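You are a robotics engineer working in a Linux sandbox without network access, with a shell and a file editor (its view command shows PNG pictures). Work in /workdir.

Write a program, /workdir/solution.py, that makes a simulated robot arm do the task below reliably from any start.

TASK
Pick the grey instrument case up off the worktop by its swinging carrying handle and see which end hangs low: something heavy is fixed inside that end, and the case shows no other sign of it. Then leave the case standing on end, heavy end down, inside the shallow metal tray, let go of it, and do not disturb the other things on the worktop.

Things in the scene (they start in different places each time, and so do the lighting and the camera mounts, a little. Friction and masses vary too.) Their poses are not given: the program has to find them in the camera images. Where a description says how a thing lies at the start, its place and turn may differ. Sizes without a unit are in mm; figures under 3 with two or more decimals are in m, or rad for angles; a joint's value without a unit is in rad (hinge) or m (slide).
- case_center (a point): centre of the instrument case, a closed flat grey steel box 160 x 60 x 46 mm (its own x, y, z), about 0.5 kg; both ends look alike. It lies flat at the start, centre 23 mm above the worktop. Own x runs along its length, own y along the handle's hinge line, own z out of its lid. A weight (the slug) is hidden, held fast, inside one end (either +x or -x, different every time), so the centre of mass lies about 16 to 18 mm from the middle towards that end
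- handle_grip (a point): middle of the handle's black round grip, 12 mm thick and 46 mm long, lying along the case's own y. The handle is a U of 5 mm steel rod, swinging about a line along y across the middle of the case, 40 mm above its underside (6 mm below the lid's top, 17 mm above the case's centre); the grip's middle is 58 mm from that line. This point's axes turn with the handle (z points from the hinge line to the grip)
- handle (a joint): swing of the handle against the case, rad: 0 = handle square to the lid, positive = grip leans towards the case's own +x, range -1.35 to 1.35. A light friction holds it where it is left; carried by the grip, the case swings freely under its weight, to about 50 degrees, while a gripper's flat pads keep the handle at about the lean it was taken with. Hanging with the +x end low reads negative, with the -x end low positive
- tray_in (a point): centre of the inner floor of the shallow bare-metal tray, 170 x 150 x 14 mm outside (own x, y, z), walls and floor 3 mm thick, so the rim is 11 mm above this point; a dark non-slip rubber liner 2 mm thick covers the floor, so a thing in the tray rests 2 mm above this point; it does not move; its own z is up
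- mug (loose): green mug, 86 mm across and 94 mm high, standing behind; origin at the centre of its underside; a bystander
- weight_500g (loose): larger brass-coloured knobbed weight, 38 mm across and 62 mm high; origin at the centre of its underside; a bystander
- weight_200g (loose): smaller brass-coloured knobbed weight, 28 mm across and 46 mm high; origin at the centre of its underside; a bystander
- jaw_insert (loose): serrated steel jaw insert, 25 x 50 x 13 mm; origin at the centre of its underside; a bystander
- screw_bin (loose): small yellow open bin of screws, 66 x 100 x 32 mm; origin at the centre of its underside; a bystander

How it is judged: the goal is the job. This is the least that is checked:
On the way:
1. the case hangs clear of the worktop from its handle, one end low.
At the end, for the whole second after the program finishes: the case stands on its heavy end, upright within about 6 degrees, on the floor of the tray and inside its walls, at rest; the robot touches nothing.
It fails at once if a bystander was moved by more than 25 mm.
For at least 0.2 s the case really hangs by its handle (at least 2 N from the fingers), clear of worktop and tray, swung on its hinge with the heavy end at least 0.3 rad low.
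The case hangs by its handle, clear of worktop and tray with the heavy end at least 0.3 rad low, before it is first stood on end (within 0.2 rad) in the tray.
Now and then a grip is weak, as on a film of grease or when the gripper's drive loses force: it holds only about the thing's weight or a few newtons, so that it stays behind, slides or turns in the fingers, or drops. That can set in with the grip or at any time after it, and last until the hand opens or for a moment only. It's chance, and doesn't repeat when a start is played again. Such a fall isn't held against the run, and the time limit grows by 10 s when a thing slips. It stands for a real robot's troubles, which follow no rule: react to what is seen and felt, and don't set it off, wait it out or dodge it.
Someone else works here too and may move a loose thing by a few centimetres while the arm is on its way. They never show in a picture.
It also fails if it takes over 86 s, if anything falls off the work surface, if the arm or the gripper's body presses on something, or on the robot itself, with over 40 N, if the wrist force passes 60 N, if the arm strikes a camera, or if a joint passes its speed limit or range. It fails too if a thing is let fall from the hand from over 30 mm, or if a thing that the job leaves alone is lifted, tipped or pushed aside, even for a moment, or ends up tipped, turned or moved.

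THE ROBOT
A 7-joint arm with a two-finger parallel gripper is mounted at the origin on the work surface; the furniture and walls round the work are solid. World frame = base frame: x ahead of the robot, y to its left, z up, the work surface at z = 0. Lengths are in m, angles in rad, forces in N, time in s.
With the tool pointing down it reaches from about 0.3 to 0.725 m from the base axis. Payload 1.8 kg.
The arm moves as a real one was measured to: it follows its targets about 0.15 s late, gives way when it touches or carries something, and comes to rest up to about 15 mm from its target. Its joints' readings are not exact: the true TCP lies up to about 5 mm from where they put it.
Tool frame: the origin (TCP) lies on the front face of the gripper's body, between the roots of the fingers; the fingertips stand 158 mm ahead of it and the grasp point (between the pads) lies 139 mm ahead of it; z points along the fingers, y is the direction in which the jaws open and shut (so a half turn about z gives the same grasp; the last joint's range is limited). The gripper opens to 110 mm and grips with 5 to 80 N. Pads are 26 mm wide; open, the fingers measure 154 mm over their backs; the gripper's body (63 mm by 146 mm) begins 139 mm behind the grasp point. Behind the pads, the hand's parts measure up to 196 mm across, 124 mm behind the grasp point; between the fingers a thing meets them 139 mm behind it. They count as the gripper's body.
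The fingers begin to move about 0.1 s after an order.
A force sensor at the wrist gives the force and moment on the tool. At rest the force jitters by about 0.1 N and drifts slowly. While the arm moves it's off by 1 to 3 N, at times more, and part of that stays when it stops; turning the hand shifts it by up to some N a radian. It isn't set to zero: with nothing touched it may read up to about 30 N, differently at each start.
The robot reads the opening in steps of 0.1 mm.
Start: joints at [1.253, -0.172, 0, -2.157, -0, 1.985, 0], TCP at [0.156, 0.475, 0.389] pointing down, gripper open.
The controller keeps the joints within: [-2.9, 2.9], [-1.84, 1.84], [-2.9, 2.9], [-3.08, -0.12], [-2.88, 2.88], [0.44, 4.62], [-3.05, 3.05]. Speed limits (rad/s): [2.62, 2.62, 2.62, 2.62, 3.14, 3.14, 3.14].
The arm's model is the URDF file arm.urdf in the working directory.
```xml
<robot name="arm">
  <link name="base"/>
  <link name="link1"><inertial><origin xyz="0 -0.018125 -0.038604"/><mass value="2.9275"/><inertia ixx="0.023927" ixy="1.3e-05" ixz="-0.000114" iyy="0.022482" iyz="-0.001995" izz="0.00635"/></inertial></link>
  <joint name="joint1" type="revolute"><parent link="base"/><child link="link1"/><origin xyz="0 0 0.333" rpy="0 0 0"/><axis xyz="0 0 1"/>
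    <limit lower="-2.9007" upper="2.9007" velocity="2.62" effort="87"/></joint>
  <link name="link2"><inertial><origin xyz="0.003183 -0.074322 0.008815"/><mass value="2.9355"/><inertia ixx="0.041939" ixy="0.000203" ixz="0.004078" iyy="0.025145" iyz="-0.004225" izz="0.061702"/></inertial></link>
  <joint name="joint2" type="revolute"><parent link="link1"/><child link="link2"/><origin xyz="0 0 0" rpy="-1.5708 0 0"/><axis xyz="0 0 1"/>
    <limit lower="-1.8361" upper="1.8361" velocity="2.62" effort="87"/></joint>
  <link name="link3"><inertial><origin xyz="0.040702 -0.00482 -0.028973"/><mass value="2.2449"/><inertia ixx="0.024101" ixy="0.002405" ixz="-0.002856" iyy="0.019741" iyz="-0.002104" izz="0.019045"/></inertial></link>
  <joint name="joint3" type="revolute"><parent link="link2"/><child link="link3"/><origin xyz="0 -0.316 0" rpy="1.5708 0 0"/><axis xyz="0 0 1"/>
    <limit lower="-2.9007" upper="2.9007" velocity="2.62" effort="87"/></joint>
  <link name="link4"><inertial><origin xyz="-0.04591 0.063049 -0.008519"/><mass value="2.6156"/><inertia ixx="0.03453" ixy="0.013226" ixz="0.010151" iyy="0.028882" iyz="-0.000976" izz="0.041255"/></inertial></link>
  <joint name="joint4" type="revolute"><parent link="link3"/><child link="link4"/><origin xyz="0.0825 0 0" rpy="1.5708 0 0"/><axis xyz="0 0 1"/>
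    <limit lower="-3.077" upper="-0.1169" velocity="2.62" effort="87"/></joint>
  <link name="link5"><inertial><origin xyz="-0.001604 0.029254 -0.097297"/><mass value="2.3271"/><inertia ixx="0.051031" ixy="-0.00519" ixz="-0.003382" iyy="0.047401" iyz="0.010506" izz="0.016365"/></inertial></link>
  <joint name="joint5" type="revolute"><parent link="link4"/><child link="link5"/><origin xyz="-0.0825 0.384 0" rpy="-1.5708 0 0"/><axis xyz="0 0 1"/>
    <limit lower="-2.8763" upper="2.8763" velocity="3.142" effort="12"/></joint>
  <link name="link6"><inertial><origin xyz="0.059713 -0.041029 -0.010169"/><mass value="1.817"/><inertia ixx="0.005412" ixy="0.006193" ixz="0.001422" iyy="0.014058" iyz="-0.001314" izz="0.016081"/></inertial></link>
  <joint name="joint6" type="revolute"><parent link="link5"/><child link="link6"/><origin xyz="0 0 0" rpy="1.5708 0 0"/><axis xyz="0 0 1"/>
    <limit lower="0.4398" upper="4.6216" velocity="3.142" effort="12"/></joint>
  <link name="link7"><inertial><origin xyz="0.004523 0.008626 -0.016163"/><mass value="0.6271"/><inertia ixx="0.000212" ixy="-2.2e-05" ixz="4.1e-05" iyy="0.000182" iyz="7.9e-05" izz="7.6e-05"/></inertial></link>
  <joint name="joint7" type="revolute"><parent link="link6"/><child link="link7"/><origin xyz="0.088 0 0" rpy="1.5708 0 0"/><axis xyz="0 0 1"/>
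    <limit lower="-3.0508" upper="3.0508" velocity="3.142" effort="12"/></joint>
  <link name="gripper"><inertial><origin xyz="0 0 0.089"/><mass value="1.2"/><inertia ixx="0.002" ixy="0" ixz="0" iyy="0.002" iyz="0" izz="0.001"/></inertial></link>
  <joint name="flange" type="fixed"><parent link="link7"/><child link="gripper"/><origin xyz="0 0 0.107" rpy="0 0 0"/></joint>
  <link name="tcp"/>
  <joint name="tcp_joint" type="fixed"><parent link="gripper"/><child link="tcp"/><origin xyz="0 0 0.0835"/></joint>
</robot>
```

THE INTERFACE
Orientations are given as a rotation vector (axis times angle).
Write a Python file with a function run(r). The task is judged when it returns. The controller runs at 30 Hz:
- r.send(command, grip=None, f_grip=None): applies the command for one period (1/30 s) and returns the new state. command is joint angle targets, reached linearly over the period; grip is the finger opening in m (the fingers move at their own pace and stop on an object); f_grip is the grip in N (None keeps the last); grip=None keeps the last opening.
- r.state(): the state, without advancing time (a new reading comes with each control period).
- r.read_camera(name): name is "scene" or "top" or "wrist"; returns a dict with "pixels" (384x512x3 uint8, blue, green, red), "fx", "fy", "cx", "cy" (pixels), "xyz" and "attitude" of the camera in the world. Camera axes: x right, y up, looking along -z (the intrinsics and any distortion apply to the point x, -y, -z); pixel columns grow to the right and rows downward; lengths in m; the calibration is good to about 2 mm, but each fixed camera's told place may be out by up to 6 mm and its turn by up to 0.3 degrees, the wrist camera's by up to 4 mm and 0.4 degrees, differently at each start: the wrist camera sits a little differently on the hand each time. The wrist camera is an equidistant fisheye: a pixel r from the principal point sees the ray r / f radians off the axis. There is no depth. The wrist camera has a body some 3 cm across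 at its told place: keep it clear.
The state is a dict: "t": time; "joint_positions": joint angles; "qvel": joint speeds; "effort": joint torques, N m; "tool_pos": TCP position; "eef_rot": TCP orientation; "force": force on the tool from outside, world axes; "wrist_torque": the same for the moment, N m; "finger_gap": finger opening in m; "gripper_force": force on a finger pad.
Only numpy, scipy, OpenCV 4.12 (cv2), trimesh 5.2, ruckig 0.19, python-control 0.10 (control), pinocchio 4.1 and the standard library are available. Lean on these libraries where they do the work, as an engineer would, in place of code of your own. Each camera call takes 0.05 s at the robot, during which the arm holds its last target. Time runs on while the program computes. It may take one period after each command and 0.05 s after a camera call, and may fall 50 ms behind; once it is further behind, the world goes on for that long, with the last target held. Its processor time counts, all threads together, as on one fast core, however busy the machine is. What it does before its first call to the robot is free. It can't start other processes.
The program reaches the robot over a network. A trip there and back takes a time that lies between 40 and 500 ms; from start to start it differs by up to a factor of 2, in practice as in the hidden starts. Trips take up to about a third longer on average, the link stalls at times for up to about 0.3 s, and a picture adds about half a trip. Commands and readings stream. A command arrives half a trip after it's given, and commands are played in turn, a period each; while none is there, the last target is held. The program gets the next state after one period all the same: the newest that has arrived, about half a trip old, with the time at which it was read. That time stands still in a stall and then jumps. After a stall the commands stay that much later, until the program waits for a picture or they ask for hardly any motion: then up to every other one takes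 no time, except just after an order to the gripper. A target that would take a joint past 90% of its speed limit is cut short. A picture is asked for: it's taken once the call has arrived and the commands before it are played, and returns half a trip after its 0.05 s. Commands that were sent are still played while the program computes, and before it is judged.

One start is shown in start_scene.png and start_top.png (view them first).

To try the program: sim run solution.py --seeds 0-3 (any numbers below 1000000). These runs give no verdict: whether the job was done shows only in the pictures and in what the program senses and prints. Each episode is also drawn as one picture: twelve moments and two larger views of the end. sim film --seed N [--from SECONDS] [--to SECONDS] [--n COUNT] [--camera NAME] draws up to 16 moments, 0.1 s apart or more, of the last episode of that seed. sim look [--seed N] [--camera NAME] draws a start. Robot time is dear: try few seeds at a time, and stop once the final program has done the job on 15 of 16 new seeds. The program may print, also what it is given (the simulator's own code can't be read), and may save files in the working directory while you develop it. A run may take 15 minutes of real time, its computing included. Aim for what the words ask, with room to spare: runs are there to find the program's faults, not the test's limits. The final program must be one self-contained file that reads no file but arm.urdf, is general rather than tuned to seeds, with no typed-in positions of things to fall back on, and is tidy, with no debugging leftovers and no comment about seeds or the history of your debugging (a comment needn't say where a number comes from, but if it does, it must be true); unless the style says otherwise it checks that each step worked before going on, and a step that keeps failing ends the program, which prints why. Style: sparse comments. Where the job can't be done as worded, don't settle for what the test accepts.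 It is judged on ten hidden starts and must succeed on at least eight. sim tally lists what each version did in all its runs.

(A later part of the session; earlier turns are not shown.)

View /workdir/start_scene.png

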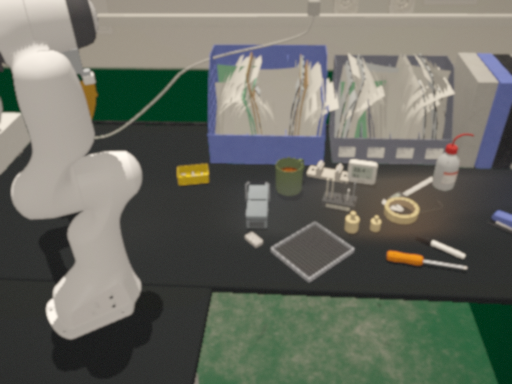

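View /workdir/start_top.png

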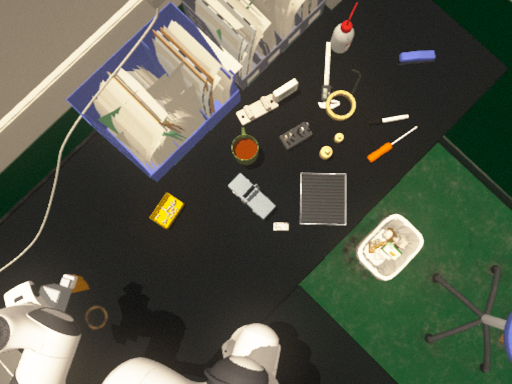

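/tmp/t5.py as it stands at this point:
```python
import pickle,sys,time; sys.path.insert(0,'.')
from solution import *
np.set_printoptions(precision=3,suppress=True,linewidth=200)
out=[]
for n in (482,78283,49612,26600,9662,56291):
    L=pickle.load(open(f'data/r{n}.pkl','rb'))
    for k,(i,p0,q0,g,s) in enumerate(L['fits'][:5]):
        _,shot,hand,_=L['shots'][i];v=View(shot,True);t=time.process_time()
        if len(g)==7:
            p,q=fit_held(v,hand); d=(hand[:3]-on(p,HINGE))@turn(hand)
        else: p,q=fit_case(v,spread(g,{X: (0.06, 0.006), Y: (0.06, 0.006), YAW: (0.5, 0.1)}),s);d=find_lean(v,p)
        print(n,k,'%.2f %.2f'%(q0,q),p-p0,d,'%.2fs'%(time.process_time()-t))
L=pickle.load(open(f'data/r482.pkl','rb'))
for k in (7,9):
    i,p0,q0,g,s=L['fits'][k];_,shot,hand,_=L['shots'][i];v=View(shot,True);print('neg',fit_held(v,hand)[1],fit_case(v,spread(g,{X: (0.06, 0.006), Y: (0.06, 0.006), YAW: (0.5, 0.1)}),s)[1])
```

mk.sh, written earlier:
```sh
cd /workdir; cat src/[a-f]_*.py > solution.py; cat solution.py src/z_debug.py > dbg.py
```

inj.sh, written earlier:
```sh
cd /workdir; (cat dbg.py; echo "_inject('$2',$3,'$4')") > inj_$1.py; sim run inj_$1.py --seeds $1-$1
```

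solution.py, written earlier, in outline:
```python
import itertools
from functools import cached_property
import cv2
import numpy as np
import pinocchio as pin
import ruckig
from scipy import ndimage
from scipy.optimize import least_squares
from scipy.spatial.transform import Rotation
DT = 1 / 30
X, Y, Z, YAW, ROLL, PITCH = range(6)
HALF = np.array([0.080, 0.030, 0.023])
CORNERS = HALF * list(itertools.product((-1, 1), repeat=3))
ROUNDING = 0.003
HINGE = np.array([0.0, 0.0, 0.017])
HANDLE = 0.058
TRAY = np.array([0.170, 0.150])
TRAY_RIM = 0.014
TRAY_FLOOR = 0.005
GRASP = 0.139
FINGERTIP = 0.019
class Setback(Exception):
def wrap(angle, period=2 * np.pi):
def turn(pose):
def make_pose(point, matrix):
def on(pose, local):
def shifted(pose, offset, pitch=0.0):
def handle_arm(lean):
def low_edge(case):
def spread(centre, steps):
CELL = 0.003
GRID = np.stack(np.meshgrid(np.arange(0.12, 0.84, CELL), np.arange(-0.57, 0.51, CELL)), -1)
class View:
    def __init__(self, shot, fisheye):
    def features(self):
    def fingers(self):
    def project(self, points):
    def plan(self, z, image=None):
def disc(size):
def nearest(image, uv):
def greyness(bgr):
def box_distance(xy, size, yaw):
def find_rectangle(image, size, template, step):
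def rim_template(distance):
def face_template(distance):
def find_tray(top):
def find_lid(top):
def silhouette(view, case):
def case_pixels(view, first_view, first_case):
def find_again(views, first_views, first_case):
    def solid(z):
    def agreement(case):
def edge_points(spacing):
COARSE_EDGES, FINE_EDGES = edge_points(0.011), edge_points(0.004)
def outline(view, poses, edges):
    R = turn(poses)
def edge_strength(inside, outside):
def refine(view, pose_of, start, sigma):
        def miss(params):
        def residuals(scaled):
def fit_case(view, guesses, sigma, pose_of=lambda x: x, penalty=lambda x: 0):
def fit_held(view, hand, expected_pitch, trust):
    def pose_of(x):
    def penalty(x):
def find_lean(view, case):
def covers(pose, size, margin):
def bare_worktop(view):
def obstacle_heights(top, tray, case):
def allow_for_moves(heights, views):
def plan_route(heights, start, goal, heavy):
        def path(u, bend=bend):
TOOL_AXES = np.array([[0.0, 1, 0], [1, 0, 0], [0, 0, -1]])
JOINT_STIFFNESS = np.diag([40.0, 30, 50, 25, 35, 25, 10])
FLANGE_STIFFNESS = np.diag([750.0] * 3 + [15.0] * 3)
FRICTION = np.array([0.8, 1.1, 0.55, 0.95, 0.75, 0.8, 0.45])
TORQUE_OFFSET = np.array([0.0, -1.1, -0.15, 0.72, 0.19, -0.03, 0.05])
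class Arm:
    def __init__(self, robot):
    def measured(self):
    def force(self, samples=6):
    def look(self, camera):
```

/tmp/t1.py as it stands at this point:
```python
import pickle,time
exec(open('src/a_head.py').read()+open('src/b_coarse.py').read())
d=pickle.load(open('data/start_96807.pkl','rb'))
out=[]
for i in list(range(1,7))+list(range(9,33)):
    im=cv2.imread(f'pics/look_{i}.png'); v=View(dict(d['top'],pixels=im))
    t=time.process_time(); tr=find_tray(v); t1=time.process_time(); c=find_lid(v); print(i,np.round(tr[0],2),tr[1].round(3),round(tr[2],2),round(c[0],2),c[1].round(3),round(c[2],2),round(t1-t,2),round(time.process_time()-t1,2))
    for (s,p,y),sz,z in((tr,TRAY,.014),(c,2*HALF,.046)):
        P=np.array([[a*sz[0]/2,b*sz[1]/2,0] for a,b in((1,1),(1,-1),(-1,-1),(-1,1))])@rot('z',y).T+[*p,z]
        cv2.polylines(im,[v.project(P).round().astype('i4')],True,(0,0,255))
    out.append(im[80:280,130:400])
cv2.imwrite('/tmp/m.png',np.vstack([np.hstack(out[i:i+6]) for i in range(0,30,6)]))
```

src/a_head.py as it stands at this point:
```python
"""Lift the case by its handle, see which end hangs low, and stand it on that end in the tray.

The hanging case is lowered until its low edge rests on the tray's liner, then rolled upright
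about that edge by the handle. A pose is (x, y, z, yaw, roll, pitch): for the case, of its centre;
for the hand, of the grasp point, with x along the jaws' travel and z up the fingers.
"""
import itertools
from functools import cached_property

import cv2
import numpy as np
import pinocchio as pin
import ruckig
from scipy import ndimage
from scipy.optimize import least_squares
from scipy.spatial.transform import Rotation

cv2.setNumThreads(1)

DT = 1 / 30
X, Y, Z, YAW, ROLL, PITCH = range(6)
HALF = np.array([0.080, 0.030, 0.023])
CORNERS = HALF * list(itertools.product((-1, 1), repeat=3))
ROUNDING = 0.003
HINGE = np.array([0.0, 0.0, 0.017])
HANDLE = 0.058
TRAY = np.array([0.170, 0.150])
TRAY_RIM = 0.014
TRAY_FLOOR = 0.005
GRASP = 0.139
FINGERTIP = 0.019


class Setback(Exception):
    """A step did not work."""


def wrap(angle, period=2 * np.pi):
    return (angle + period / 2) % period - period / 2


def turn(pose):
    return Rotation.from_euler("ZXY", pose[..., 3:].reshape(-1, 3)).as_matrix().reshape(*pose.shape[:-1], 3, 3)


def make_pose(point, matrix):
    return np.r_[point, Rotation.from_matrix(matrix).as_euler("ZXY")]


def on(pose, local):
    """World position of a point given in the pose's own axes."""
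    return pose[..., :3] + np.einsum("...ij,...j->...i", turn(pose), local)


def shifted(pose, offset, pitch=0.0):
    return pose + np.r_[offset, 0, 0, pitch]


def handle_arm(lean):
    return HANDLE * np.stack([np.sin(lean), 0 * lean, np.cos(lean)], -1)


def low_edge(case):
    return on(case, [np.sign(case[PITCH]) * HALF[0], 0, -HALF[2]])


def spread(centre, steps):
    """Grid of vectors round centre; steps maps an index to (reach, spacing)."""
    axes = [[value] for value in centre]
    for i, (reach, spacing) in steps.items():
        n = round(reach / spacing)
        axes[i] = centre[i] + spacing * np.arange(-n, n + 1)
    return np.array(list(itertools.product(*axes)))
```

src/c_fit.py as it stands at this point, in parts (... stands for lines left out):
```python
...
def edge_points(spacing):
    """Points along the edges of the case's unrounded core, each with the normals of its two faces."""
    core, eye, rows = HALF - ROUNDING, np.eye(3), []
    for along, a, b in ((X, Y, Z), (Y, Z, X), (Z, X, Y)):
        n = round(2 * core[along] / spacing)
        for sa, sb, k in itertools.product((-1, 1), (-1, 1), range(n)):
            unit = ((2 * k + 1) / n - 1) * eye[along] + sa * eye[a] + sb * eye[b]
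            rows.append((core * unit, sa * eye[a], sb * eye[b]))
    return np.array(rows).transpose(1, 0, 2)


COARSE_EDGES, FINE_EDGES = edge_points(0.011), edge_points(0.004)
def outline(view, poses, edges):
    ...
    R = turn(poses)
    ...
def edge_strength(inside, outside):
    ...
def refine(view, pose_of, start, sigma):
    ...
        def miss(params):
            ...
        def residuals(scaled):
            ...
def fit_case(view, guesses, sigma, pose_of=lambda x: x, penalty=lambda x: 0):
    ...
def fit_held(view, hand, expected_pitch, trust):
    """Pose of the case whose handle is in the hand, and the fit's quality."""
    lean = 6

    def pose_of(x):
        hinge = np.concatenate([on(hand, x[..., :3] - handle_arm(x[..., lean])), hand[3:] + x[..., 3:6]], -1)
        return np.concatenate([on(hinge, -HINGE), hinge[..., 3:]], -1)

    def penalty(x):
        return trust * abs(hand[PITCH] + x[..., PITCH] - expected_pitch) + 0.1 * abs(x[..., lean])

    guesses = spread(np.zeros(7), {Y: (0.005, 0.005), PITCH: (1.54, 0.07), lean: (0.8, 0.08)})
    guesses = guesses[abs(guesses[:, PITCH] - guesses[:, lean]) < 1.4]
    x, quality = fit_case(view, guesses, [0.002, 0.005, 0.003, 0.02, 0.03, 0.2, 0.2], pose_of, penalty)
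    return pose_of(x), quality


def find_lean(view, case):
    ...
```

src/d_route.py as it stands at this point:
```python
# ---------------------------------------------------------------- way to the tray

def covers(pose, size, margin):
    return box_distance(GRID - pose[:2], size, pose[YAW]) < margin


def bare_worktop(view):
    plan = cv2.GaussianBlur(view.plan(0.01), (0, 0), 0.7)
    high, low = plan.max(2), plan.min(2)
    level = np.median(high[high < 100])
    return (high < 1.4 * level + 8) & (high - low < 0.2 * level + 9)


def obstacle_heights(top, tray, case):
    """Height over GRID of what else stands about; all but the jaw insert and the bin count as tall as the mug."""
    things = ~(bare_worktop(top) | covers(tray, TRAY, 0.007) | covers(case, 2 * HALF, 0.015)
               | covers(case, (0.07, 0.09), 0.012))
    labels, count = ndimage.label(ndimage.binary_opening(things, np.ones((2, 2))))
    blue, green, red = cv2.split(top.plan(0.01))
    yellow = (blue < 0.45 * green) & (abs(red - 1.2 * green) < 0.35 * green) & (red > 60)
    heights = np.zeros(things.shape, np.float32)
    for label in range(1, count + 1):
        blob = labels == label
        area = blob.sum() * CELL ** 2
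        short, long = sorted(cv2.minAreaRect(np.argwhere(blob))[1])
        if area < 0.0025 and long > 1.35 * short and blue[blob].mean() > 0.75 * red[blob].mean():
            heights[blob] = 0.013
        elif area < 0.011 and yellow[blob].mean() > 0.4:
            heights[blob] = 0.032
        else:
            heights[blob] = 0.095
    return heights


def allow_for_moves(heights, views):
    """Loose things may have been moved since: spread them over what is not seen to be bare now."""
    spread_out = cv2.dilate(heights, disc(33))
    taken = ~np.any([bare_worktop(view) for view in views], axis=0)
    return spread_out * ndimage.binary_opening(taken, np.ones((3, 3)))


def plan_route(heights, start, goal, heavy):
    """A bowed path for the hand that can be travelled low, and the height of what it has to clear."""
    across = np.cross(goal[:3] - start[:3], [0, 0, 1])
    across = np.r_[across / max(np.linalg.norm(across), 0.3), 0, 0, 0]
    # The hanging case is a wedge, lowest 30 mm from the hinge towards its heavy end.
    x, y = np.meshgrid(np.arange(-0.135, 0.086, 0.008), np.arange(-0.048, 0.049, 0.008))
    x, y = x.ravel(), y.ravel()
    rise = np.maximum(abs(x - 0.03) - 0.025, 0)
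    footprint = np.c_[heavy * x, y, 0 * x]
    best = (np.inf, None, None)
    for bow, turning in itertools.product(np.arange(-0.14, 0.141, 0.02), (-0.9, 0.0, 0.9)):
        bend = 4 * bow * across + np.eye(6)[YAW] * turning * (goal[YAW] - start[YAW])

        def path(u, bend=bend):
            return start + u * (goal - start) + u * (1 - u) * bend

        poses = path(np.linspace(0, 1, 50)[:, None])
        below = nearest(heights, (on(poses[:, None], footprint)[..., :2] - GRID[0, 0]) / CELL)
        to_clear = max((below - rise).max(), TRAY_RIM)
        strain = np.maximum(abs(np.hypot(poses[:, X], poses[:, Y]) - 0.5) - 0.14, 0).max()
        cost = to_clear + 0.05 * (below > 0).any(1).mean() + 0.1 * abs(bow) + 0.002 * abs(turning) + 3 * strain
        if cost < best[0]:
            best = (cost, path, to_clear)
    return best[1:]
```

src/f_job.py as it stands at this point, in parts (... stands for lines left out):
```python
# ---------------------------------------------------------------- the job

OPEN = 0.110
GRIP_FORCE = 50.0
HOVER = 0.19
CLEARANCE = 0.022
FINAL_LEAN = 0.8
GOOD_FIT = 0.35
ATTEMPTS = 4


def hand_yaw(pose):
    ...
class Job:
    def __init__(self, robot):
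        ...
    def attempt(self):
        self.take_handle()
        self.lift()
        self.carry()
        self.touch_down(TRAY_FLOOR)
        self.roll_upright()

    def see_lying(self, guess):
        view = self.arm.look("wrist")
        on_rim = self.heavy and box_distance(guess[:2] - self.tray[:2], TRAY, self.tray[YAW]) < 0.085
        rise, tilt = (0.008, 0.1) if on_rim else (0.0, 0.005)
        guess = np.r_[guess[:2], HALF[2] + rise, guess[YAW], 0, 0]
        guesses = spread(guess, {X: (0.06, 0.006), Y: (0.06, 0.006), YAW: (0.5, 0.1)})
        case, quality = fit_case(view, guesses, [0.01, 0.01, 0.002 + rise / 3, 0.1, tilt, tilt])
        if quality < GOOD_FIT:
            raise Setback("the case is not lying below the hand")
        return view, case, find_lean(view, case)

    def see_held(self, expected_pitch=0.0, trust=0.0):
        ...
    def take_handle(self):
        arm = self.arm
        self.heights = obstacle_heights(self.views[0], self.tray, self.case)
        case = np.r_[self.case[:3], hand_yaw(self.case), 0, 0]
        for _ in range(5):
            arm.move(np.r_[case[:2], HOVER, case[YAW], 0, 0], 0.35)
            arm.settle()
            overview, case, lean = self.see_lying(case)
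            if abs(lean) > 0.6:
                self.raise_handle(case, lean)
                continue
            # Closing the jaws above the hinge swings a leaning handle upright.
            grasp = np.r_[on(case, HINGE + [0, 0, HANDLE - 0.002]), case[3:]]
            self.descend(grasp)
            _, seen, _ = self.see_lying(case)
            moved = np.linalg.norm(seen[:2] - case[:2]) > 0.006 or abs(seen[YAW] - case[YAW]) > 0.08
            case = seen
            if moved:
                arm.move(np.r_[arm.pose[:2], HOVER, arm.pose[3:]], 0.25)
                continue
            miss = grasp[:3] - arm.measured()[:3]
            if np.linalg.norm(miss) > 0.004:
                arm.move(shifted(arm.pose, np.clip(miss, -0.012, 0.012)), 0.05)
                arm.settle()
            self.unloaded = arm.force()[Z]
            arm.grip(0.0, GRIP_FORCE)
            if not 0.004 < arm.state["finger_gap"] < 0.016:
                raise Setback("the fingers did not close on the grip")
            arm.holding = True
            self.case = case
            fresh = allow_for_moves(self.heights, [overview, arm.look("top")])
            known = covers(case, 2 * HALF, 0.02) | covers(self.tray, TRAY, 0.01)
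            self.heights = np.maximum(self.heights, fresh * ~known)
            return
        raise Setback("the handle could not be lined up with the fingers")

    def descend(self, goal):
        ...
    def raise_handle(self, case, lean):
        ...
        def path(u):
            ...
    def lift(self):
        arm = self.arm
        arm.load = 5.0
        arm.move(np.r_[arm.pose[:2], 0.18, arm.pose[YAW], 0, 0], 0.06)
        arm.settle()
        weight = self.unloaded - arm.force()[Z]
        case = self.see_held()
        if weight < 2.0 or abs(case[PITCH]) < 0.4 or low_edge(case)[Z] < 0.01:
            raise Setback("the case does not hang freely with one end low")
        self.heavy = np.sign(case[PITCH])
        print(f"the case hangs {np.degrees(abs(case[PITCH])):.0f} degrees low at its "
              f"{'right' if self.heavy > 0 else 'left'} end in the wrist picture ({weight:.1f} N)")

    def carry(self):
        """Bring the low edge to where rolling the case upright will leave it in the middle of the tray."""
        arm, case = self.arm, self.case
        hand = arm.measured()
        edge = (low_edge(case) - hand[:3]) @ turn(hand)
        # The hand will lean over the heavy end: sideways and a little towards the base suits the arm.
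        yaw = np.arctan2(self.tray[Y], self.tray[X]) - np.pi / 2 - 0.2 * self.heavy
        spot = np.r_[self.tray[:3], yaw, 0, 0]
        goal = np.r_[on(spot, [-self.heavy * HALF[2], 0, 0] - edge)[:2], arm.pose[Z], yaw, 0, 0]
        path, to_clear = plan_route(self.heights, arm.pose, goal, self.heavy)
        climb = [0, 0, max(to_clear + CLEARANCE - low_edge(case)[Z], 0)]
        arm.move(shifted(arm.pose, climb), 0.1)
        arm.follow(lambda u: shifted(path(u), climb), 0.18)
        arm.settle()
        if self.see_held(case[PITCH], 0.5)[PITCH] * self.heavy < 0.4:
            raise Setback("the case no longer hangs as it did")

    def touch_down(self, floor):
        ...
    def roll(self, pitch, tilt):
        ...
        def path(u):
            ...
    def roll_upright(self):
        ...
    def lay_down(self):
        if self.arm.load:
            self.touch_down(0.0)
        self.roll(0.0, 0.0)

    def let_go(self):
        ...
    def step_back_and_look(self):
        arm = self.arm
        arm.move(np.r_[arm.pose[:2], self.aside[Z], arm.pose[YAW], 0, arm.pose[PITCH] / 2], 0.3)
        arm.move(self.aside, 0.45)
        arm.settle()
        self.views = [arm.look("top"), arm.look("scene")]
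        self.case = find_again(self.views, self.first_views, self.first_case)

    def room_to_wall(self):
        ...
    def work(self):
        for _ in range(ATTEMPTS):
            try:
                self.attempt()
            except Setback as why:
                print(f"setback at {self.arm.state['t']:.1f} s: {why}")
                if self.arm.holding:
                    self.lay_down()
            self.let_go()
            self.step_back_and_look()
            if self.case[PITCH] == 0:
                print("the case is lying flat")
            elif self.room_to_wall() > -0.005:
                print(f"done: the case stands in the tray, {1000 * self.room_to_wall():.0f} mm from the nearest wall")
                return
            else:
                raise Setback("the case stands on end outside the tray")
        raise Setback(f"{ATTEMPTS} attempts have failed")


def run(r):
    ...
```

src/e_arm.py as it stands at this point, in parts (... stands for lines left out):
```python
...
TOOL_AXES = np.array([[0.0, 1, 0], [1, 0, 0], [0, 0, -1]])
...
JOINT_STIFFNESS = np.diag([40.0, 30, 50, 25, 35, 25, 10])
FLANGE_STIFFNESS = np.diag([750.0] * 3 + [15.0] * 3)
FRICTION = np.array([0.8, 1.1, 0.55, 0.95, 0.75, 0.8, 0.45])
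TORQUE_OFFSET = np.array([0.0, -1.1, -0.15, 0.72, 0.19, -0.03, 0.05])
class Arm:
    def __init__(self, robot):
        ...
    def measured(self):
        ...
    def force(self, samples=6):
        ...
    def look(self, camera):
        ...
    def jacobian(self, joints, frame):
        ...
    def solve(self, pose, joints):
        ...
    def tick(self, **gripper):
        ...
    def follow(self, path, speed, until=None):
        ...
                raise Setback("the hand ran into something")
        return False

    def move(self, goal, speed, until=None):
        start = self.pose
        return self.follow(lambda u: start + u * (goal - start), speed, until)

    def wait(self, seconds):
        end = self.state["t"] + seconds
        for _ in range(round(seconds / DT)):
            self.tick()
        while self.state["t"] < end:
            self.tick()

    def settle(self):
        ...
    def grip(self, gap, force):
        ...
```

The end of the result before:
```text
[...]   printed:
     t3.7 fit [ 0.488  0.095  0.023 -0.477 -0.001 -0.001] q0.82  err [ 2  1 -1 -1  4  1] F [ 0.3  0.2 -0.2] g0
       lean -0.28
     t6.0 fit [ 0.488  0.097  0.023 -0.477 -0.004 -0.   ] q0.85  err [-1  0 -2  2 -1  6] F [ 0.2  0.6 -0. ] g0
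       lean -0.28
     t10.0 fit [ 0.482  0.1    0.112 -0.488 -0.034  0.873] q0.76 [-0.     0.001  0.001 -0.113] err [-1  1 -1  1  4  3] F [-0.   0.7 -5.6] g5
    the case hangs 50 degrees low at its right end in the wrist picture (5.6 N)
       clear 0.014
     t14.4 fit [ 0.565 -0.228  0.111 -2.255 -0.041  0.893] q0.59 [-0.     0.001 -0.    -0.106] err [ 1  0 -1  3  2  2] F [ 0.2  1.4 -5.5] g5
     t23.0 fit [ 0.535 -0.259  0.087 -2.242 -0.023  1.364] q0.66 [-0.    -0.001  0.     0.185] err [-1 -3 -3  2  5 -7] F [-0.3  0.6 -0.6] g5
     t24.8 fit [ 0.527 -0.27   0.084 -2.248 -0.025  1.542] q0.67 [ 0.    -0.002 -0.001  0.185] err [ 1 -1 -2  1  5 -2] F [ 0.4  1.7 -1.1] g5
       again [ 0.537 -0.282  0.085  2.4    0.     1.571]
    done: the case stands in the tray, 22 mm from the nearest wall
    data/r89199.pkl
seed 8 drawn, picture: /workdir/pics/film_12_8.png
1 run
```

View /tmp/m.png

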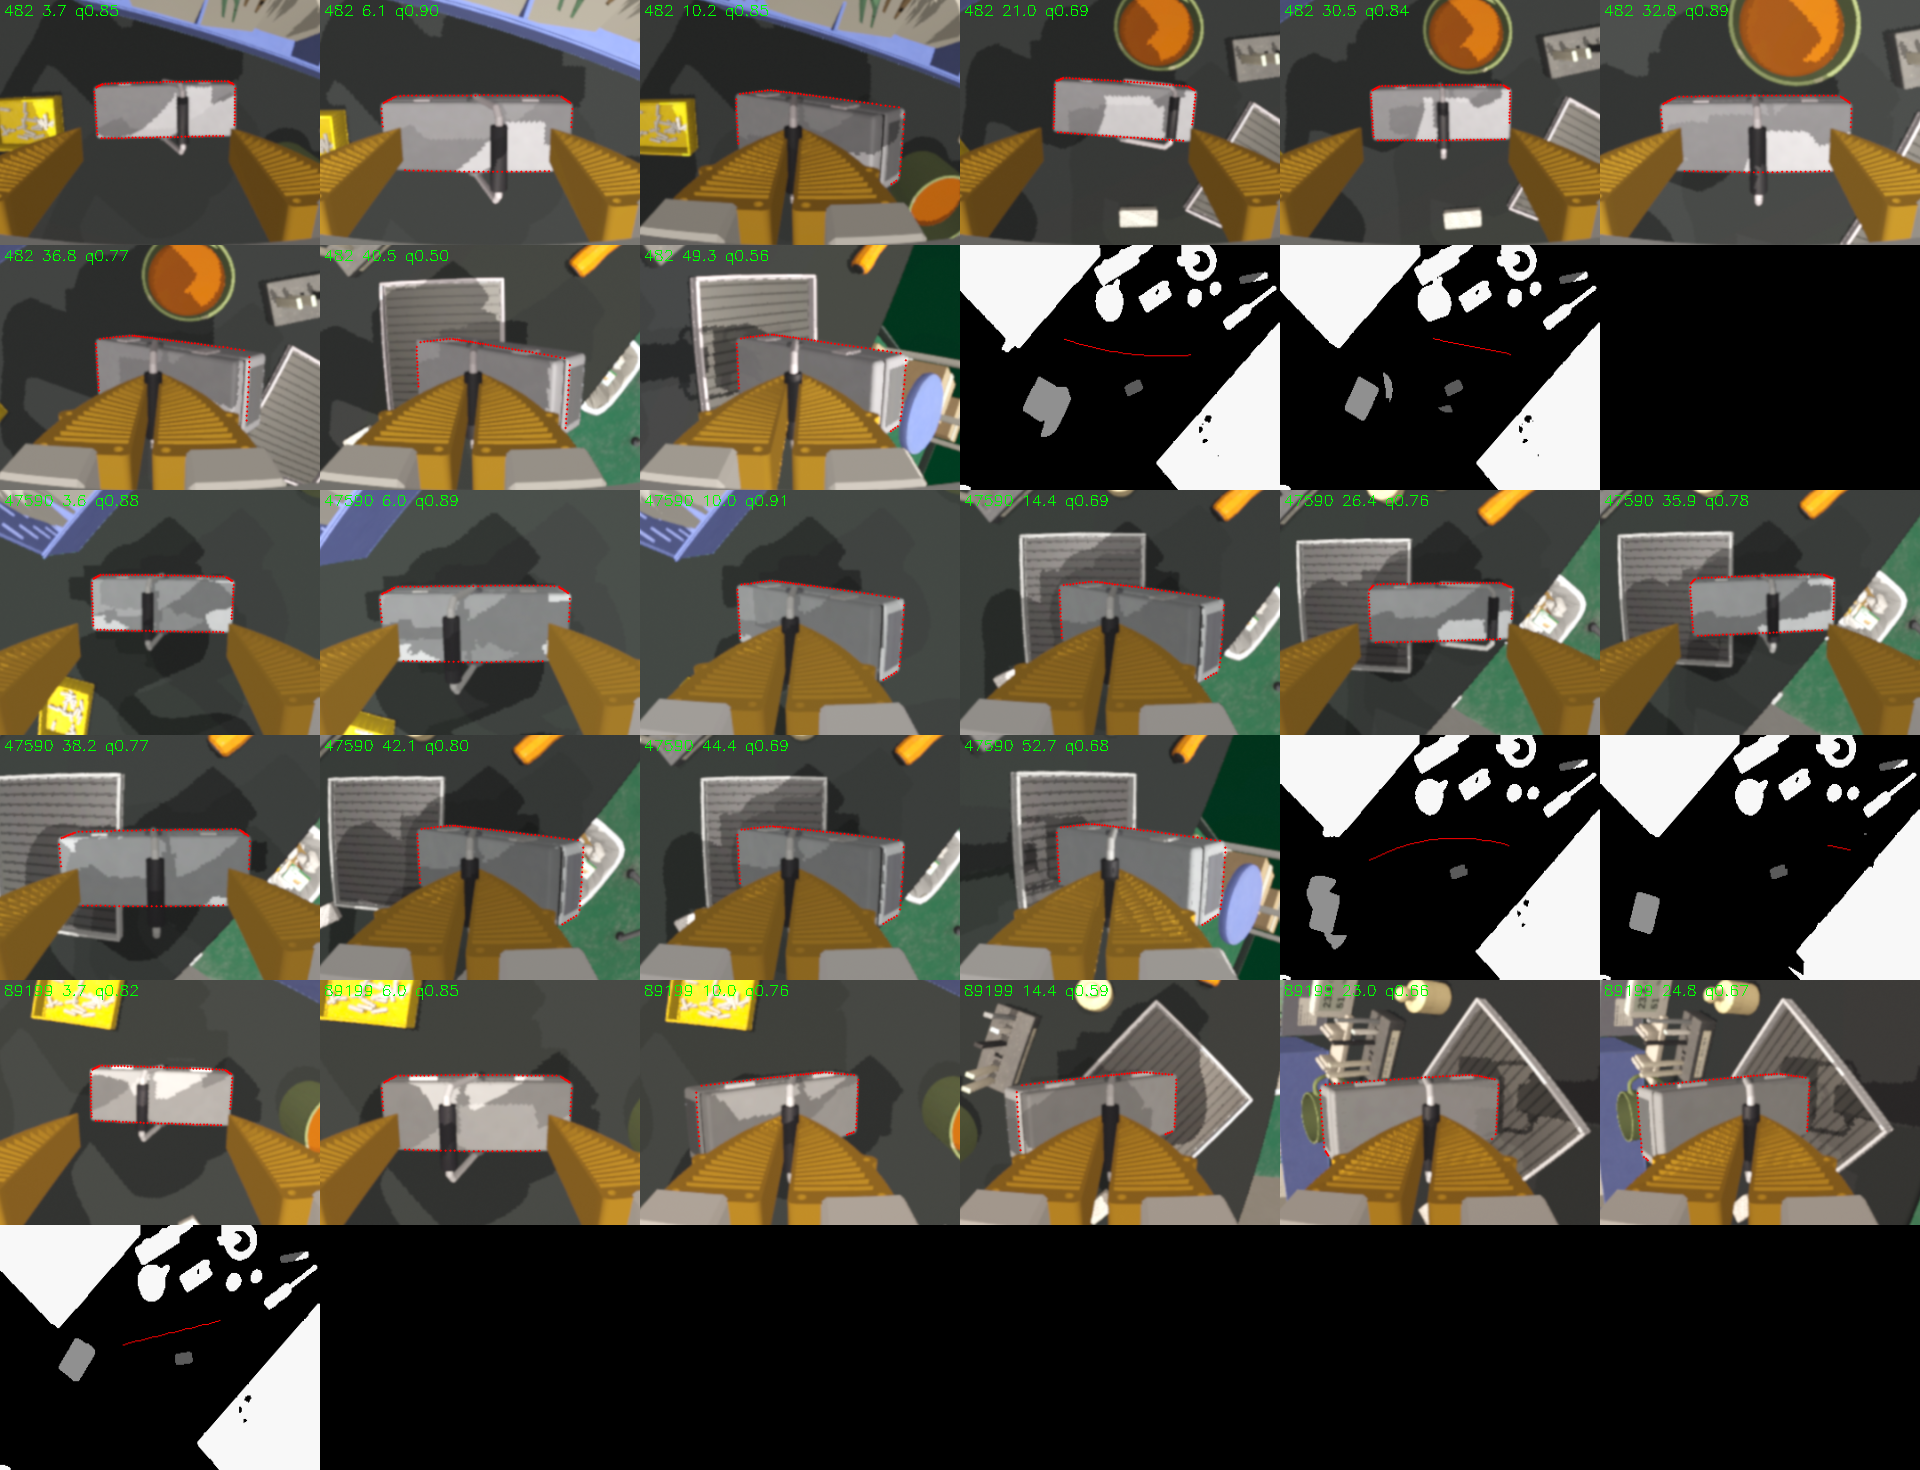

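```bash
cd /workdir; python3 - <<'E'
def sub(f,*pairs):
    s=open(f).read()
    for a,b in pairs:
        assert s.count(a)==1,(f,a); s=s.replace(a,b)
    open(f,'w').write(s)
sub('src/a_head.py',("ROUNDING = 0.003\n","ROUNDING = 0.003\nLABEL_TOP = 0.0057\n"))
sub('src/c_fit.py',("""    return np.array(rows).transpose""","""    # The top of the dark label on each end looks like one more stretch of outline.
    for end, y in itertools.product((-1, 1), np.linspace(-0.018, 0.018, round(0.044 / spacing))):
        rows.append(([end * core[X], y, LABEL_TOP], end * eye[X], -eye[Z]))
    return np.array(rows).transpose"""),
("+ 0.1 * abs(x[..., lean])","+ 0.15 * abs(x[..., lean]) + 3 * abs(x[..., Z])"),
("spread(np.zeros(7), {Y: (0.005, 0.005),","spread([0, 0, -0.006, 0, 0, 0, 0], {Z: (0.006, 0.006),"))
s=open('src/d_route.py').read()
s=s[:s.index("def plan_route")]+'''def plan_route(heights, start, goals, heavy):
    """A bowed path to one of the goals, and the height it has to clear: low, and little for the case to fall on."""
    # The hanging case is a wedge, lowest 30 mm from the hinge; if it falls, it lies down towards its light end.
    x, y = (axis.ravel() for axis in np.meshgrid(np.arange(-0.15, 0.086, 0.009), np.linspace(-0.048, 0.048, 11)))
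    rise = np.maximum(abs(x - 0.03) - 0.025, 0)
    footprint = np.c_[heavy * x, y, 0 * x]
    best = (np.inf, None, None)
    for goal, bow, turning in itertools.product(goals, np.linspace(-0.14, 0.14, 15), (-0.9, 0.0, 0.9)):
        way = goal - start
        across = np.array([way[Y], -way[X]]) / max(np.linalg.norm(way[:2]), 0.3)
        bend = np.r_[4 * bow * across, 0, turning * way[YAW], 0, 0]

        def path(u, way=way, bend=bend):
            return start + u * way + u * (1 - u) * bend

        poses = path(np.linspace(0, 1, 40)[:, None])
        below = nearest(heights, (on(poses[:, None], footprint)[..., :2] - GRID[0, 0]) / CELL)
        to_clear = max((below - rise).max(), TRAY_RIM)
        hazard = np.sqrt((below > 0).mean(1))
        strain = np.maximum(abs(np.hypot(poses[:, X], poses[:, Y]) - 0.5) - 0.15, 0).max()
        cost = to_clear + 0.15 * (hazard.mean() + hazard[-1]) + 0.1 * abs(bow) + 0.002 * abs(turning) + 3 * strain
        if cost < best[0]:
            best = (cost, path, to_clear)
    return best[1:]


'''
open('src/d_route.py','w').write(s)
sub('src/f_job.py',
("""        yaw = np.arctan2(self.tray[Y], self.tray[X]) - np.pi / 2 - 0.2 * self.heavy
        spot = np.r_[self.tray[:3], yaw, 0, 0]
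        goal = np.r_[on(spot, [-self.heavy * HALF[2], 0, 0] - edge)[:2], arm.pose[Z], yaw, 0, 0]
        path, to_clear = plan_route(self.heights, arm.pose, goal, self.heavy)
""","""        goals = []
        for inward in (0.3, 0.05, 0.55):
            yaw = np.arctan2(self.tray[Y], self.tray[X]) - np.pi / 2 - inward * self.heavy
            spot = on(np.r_[self.tray[:3], yaw, 0, 0], [-self.heavy * HALF[Z], 0, 0] - edge)
            goals.append(np.r_[spot[:2], arm.pose[Z], yaw, 0, 0])
        path, to_clear = plan_route(self.heights, arm.pose, goals, self.heavy)
"""),
("return view, case, find_lean(view, case)","return view, case"),
("""            overview, case, lean = self.see_lying(case)
""","""            overview, case = self.see_lying(case)
            lean = find_lean(overview, case)
"""),
("_, seen, _ = ","_, seen = "),
("""        if self.arm.load:
            self.touch_down(0.0)
        self.roll(0.0, 0.0)
""","""        \"\"\"Put the case back flat if it is still in the hand.\"\"\"
        arm = self.arm
        if not arm.holding or (arm.load and self.weight() < 2.0):
            return
        try:
            if arm.load:
                self.touch_down(0.0)
            self.roll(0.0, 0.0)
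        except Setback:
            if arm.load and self.weight() > 2.0:
                raise
"""),
("""                if self.arm.holding:
                    self.lay_down()
""","""                self.lay_down()
"""),
("weight = self.unloaded - arm.force()[Z]","weight = self.weight()"),
("    def see_lying(","""    def weight(self):
        return self.unloaded - self.arm.force()[Z]

    def see_lying("""),
("""print(f"done: the case stands in the tray, {1000 * self.room_to_wall():.0f} mm from the nearest wall")""","""print(f"done: the case stands in the tray, about {1000 * self.room_to_wall():.0f} mm inside its walls")"""),
("arm.load = 5.0","arm.load = CASE_WEIGHT"),("arm.pose[:2], 0.18,","arm.pose[:2], HANG,"),("HOVER = 0.19\n","CASE_WEIGHT = 5.0\nHOVER = 0.19\nHANG = 0.18\n"),
)
s=open('src/f_job.py').read().replace("HALF[2]","HALF[Z]");open('src/f_job.py','w').write(s)
E
sh mk.sh; cat > /tmp/t5.py <<'E'
import pickle,sys,time,glob; sys.path.insert(0,'.')
from solution import *
np.set_printoptions(precision=3,suppress=True,linewidth=200)
for f in glob.glob('data/r*.pkl'):
    L=pickle.load(open(f,'rb'));o=f+': '
    for k,(i,p0,q0,g,s) in enumerate(L['fits']):
        _,shot,hand,_=L['shots'][i];v=View(shot,True)
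        if len(g)==7:
            p,q=fit_held(v,hand,*((np.sign(hand[5])*1.57,.12) if abs(hand[5])>.3 else (0,0))); d=(hand[:3]-on(p,HINGE))@turn(hand)
            o+=' | q%.2f p%.2f %s'%(q,p[5],(d*1e3).round().astype(int))
    print(o)
d=pickle.load(open('data/start_96807.pkl','rb'))
class R:
    def state(s): return d['s']
arm=Arm(R())
for tr in ([.37,-.12],[.57,-.28]):
  for hv in (1,-1):
    for inw in (.05,.55):
      g=np.r_[tr,.18,np.arctan2(tr[1],tr[0])-np.pi/2-inw*hv,0,0];g[:3]=on(g,[-.051*hv,0,0])
      e=np.r_[on(g,[.11*hv,0,-.06]),g[3],0,.8*hv];e2=np.r_[on(e,[0,0,.07]),e[3:]];e3=np.r_[e2[:2],.25,e2[3],0,.4*hv]
      q=arm.joints;Q=[]
      for a,b in((arm.pose,np.r_[.5,.1,.19,-1.4,0,0]),(np.r_[.5,.1,.19,-1.4,0,0],g),(g,e),(e,e2),(e2,e3),(e3,arm.pose)):
        for u in np.linspace(0,1,40): q=arm.solve(a+u*(b-a),q);Q.append(np.r_[q,np.hypot(*on(a+u*(b-a),[0,0,.2])[:2])])
      Q=np.array(Q);print(tr,hv,inw,np.minimum(Q[:,:7]-arm.model.lowerPositionLimit,arm.model.upperPositionLimit-Q[:,:7]).min(0),Q[:160,7].min().round(3),Q[160:,7].min().round(3))
E
OMP_NUM_THREADS=1 python3 /tmp/t5.py
```

```text
data/r9662.pkl:  | q0.93 p0.74 [ 2  1 57] | q0.71 p0.74 [ 2  0 57] | q0.72 p1.56 [ 2  2 57]
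data/r56291.pkl:  | q0.79 p0.73 [ 1 -1 58] | q0.69 p0.74 [ 1  0 57] | q0.72 p1.57 [ 2  1 59]
data/r89199.pkl:  | q0.73 p0.71 [ 4  0 58] | q0.64 p0.73 [ 4  0 59] | q0.67 p1.38 [10  1 56] | q0.69 p1.54 [11  1 58]
data/r482.pkl:  | q0.86 p-0.74 [ 0  0 55] | q0.75 p-0.73 [-1  0 56] | q0.57 p-0.73 [-1  1 55] | q0.57 p-1.54 [-1 -1 53]
data/r49612.pkl:  | q0.87 p-0.77 [ 0  1 58] | q0.81 p-0.78 [ 0  1 57] | q0.62 p-1.56 [ 0  1 56]
data/r47590.pkl:  | q0.90 p-0.76 [ 0  0 56] | q0.72 p-0.79 [-1  1 56] | q0.77 p-0.77 [ 0 -1 54] | q0.70 p-0.77 [ 0 -1 54] | q0.69 p-1.56 [ 0 -2 52]
data/r26600.pkl:  | q0.92 p0.75 [ 2  1 58] | q0.69 p0.74 [ 3  1 59] | q0.76 p1.55 [ 3  2 58]
data/r78283.pkl:  | q0.79 p0.76 [ 3  0 58] | q0.60 p0.78 [ 3  1 58] | q0.73 p1.56 [ 2  1 57]
[0.37, -0.12] 1 0.05 [1.648 0.899 2.636 0.353 2.201 1.253 2.067] 0.388 0.273
[0.37, -0.12] 1 0.55 [1.648 0.705 2.617 0.215 1.956 1.2   2.229] 0.332 0.235
[0.37, -0.12] -1 0.05 [1.648 1.27  2.75  0.437 2.201 1.259 2.067] 0.388 0.364
[0.37, -0.12] -1 0.55 [1.648 1.068 2.737 0.215 1.955 1.411 2.229] 0.332 0.313
[0.57, -0.28] 1 0.05 [1.648 1.134 2.676 0.482 2.136 1.174 2.364] 0.436 0.335
[0.57, -0.28] 1 0.55 [1.648 1.058 2.676 0.427 1.797 1.403 2.432] 0.436 0.318
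[0.57, -0.28] -1 0.05 [1.648 1.218 2.75  0.627 2.136 1.174 2.364] 0.436 0.401
[0.57, -0.28] -1 0.55 [1.648 1.272 2.75  0.548 1.797 1.533 2.426] 0.436 0.378
```

```bash
cd /workdir; python3 - <<'E'
def sub(f,*pairs):
    s=open(f).read()
    for a,b in pairs:
        assert s.count(a)==1,(f,a); s=s.replace(a,b)
    open(f,'w').write(s)
sub('src/e_arm.py',("    def wait(self",'''    def travel(self, goal):
        """A long move, bowed outward to keep the hand away from the base."""
        start = self.pose
        middle = (start + goal) / 2 * [1, 1, 0, 0, 0, 0]
        bend = 4 * middle * max(0.42 / np.linalg.norm(middle) - 1, 0) * min(2 * np.linalg.norm((goal - start)[:2]), 1)
        self.follow(lambda u: start + u * (goal - start) + u * (1 - u) * bend, 0.4)
        self.settle()

    def wait(self'''))
sub('src/f_job.py',("""            arm.move(np.r_[case[:2], HOVER, case[YAW], 0, 0], 0.35)
            arm.settle()
""","""            arm.travel(np.r_[case[:2], HOVER, case[YAW], 0, 0])
"""),("""        arm.move(self.aside, 0.45)
        arm.settle()
""","""        arm.travel(self.aside)
"""))
E
sh mk.sh; (cat dbg.py; cat <<'E'
_inject('lift',0.9,'drop')
_sl=Job.see_lying
def _s(self,g):
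    v,c=_sl(self,g)
    if 'm' not in _G: _G['m']=1; globals()['find_lean']=lambda *a,_o=find_lean:(globals().update(find_lean=_o),0.)[1]; c=c+[.025,-.025,0,.15,0,0]
    return v,c
Job.see_lying=_s
E
) > inj_20.py; (sim run inj_20.py --seeds 20-20; sh inj.sh 12 roll_upright 0.9 drop; sh inj.sh 25 roll_upright 1.7 drop) | tee /tmp/out; python3 show.py $(grep -o 'data/r[0-9]*' /tmp/out | cut -c7-)
```

View /tmp/m.png

```text
seed 20: ran (51.27 s, 2.57 s of it while the program computed)
  peaks (forces smoothed over 0.04 s; joint_speed as a share of its limit): {'wrist_N': 6.0, 'joint_speed': 0.39}
  printed:
     t3.6 fit [ 0.439  0.142  0.024 -1.644  0.002  0.001] q0.89  err [ 1  0 -1  2 -1  2] F [0.5 0.1 0.4] g0
     t7.0 fit [ 0.44   0.144  0.025 -1.644  0.    -0.   ] q0.91  err [ 0  0 -1 -1 -3  0] F [ 0.5 -0.3  0.2] g0
     t9.8 fit [ 0.438  0.143  0.025 -1.645  0.002  0.   ] q0.91  err [-1  2  1  5  2  1] F [ 0.7 -0.1  0.3] g0
       lean 0.12
     t12.1 fit [ 0.439  0.144  0.024 -1.642 -0.    -0.   ] q0.89  err [ 0  1 -1  2 -3  1] F [0.6 0.2 0.3] g0
    setback at 14.7 s: the handle slipped out of the fingers
       again [0.435 0.162 0.023 1.5   0.    0.   ]
    the case is lying flat
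     t23.2 fit [ 0.441  0.167  0.025 -1.642  0.002 -0.   ] q0.90  err [ 1  0 -1  2 -1  2] F [ 0.8 -0.   0. ] g0
       lean -0.08
     t25.5 fit [ 0.441  0.168  0.024 -1.639 -0.     0.   ] q0.88  err [ 0  0 -1 -1 -2 -1] F [ 0.5  0.  -0.1] g0
     t29.5 fit [ 0.442  0.182  0.109 -1.642  0.008  0.738] q0.83 [ 0.    -0.001 -0.     0.058] err [0 0 0 0 2 2] F [ 0.6  0.4 -5.4] g50
    the case hangs 42 degrees low at its right end in the wrist picture (5.2 N)
       clear 0.014
     t33.3 fit [ 0.551 -0.156  0.108 -2.007 -0.014  0.744] q0.64 [-0.    -0.001 -0.     0.053] err [ 1  0 -1  2  1  2] F [ 0.3 -0.  -5.7] g50
     t42.0 fit [ 0.52  -0.214  0.084 -1.995 -0.017  1.575] q0.68 [ 0.    -0.002  0.001  0.044] err [-1  1 -3  2 -3 -1] F [ 0.3  1.1 -1.6] g50
       again [ 0.534 -0.228  0.085  2.55   0.     1.571]
    done: the case stands in the tray, about 22 mm inside its walls
    data/r761.pkl
seed 20 drawn, picture: /workdir/pics/film_13_20.png
1 run
seed 12: ran (56.75 s, 2.71 s of it while the program computed)
  peaks (forces smoothed over 0.04 s; joint_speed as a share of its limit): {'wrist_N': 6.26, 'joint_speed': 0.39}
  printed:
     t3.6 fit [ 0.422  0.144  0.025 -1.197  0.001  0.001] q0.89  err [0 0 0 8 1 7] F [-0.6  0.   0.1] g0
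       lean -0.20
     t6.0 fit [ 0.422  0.145  0.025 -1.192  0.001  0.001] q0.89  err [ 0  0 -1  2 -3  2] F [-0.4  0.2 -0.1] g0
     t10.0 fit [ 0.418  0.156  0.111 -1.197  0.014  0.725] q0.92 [0.    0.    0.002 0.027] err [0 1 0 1 3 3] F [-0.4 -0.  -5.5] g50
    the case hangs 42 degrees low at its right end in the wrist picture (5.3 N)
       clear 0.014
     t13.9 fit [ 0.556 -0.145  0.11  -1.988 -0.001  0.727] q0.64 [0.    0.    0.001 0.032] err [ 1  0 -1  3  2  2] F [-0.6  0.4 -5.4] g50
    setback at 19.8 s: the handle slipped out of the fingers
       again [ 0.567 -0.102  0.023  1.2    0.     0.   ]
    the case is lying flat
     t30.5 fit [ 0.567 -0.109  0.033 -2.009  0.084 -0.06 ] q0.69  err [ 2  0 -1  3  1  2] F [-0.3  0.4  0. ] g0
       lean 0.02
     t33.0 fit [ 0.566 -0.108  0.037 -2.036 -0.107  0.028] q0.68  err [ 0  0 -2  1 -4  1] F [-0.4  0.1 -0.1] g0
     t36.9 fit [ 0.571 -0.089  0.114 -2.014  0.013  0.846] q0.68 [-0.     0.001  0.004  0.05 ] err [ 0  0 -1 -1  2  1] F [-0.3  0.3 -5.4] g50
    the case hangs 48 degrees low at its right end in the wrist picture (5.3 N)
       clear 0.014
     t39.2 fit [ 0.552 -0.154  0.113 -2.     0.003  0.842] q0.62 [0.    0.    0.003 0.055] err [ 1 -1 -1 -2  0  2] F [-0.5  0.1 -5.3] g50
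     t47.6 fit [ 0.526 -0.204  0.084 -1.984 -0.02   1.539] q0.54 [ 0.    -0.001  0.003  0.061] err [ 0  1 -1  1 -2  3] F [-0.5  1.7 -0.3] g50
       again [ 0.537 -0.189  0.085  0.75   0.     1.571]
    done: the case stands in the tray, about 19 mm inside its walls
    data/r46381.pkl
seed 12 drawn, picture: /workdir/pics/film_14_12.png
1 run
seed 25: ran (32.3 s, 1.54 s of it while the program computed)
  peaks (forces smoothed over 0.04 s; joint_speed as a share of its limit): {'wrist_N': 5.96, 'joint_speed': 0.33}
  printed:
     t4.0 fit [ 0.485 -0.049  0.024 -1.045  0.     0.   ] q0.89  err [ 1  0 -1  3  3  3] F [-0.6  0.5  0.1] g0
       lean -0.28
     t6.4 fit [ 0.485 -0.048  0.023 -1.045 -0.001  0.   ] q0.87  err [ 0  0 -1 -2 -2  4] F [-0.6  0.6  0.5] g0
     t10.2 fit [ 0.491 -0.058  0.11  -1.044  0.01  -0.74 ] q0.93 [-0.    -0.     0.001 -0.024] err [ 0  1 -1 -1  4  4] F [-0.4  0.  -5.4] g50
    the case hangs 42 degrees low at its left end in the wrist picture (5.9 N)
       clear 0.039
     t14.8 fit [ 0.486 -0.366  0.132 -1.571  0.002 -0.747] q0.77 [ 0.     0.     0.002 -0.017] err [ 0  0 -1  2  2  3] F [-0.6  0.5 -5.1] g50
     t23.5 fit [ 0.486 -0.3    0.084 -1.565  0.022 -1.561] q0.81 [-0.    -0.     0.003 -0.088] err [ 0  3 -5  2  5 15] F [ 0.8 -0.8 -1.8] g50
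       again [ 0.495 -0.312  0.085  2.4    0.     1.571]
    done: the case stands in the tray, about 23 mm inside its walls
    data/r54656.pkl
seed 25 drawn, picture: /workdir/pics/film_15_25.png
1 run
```

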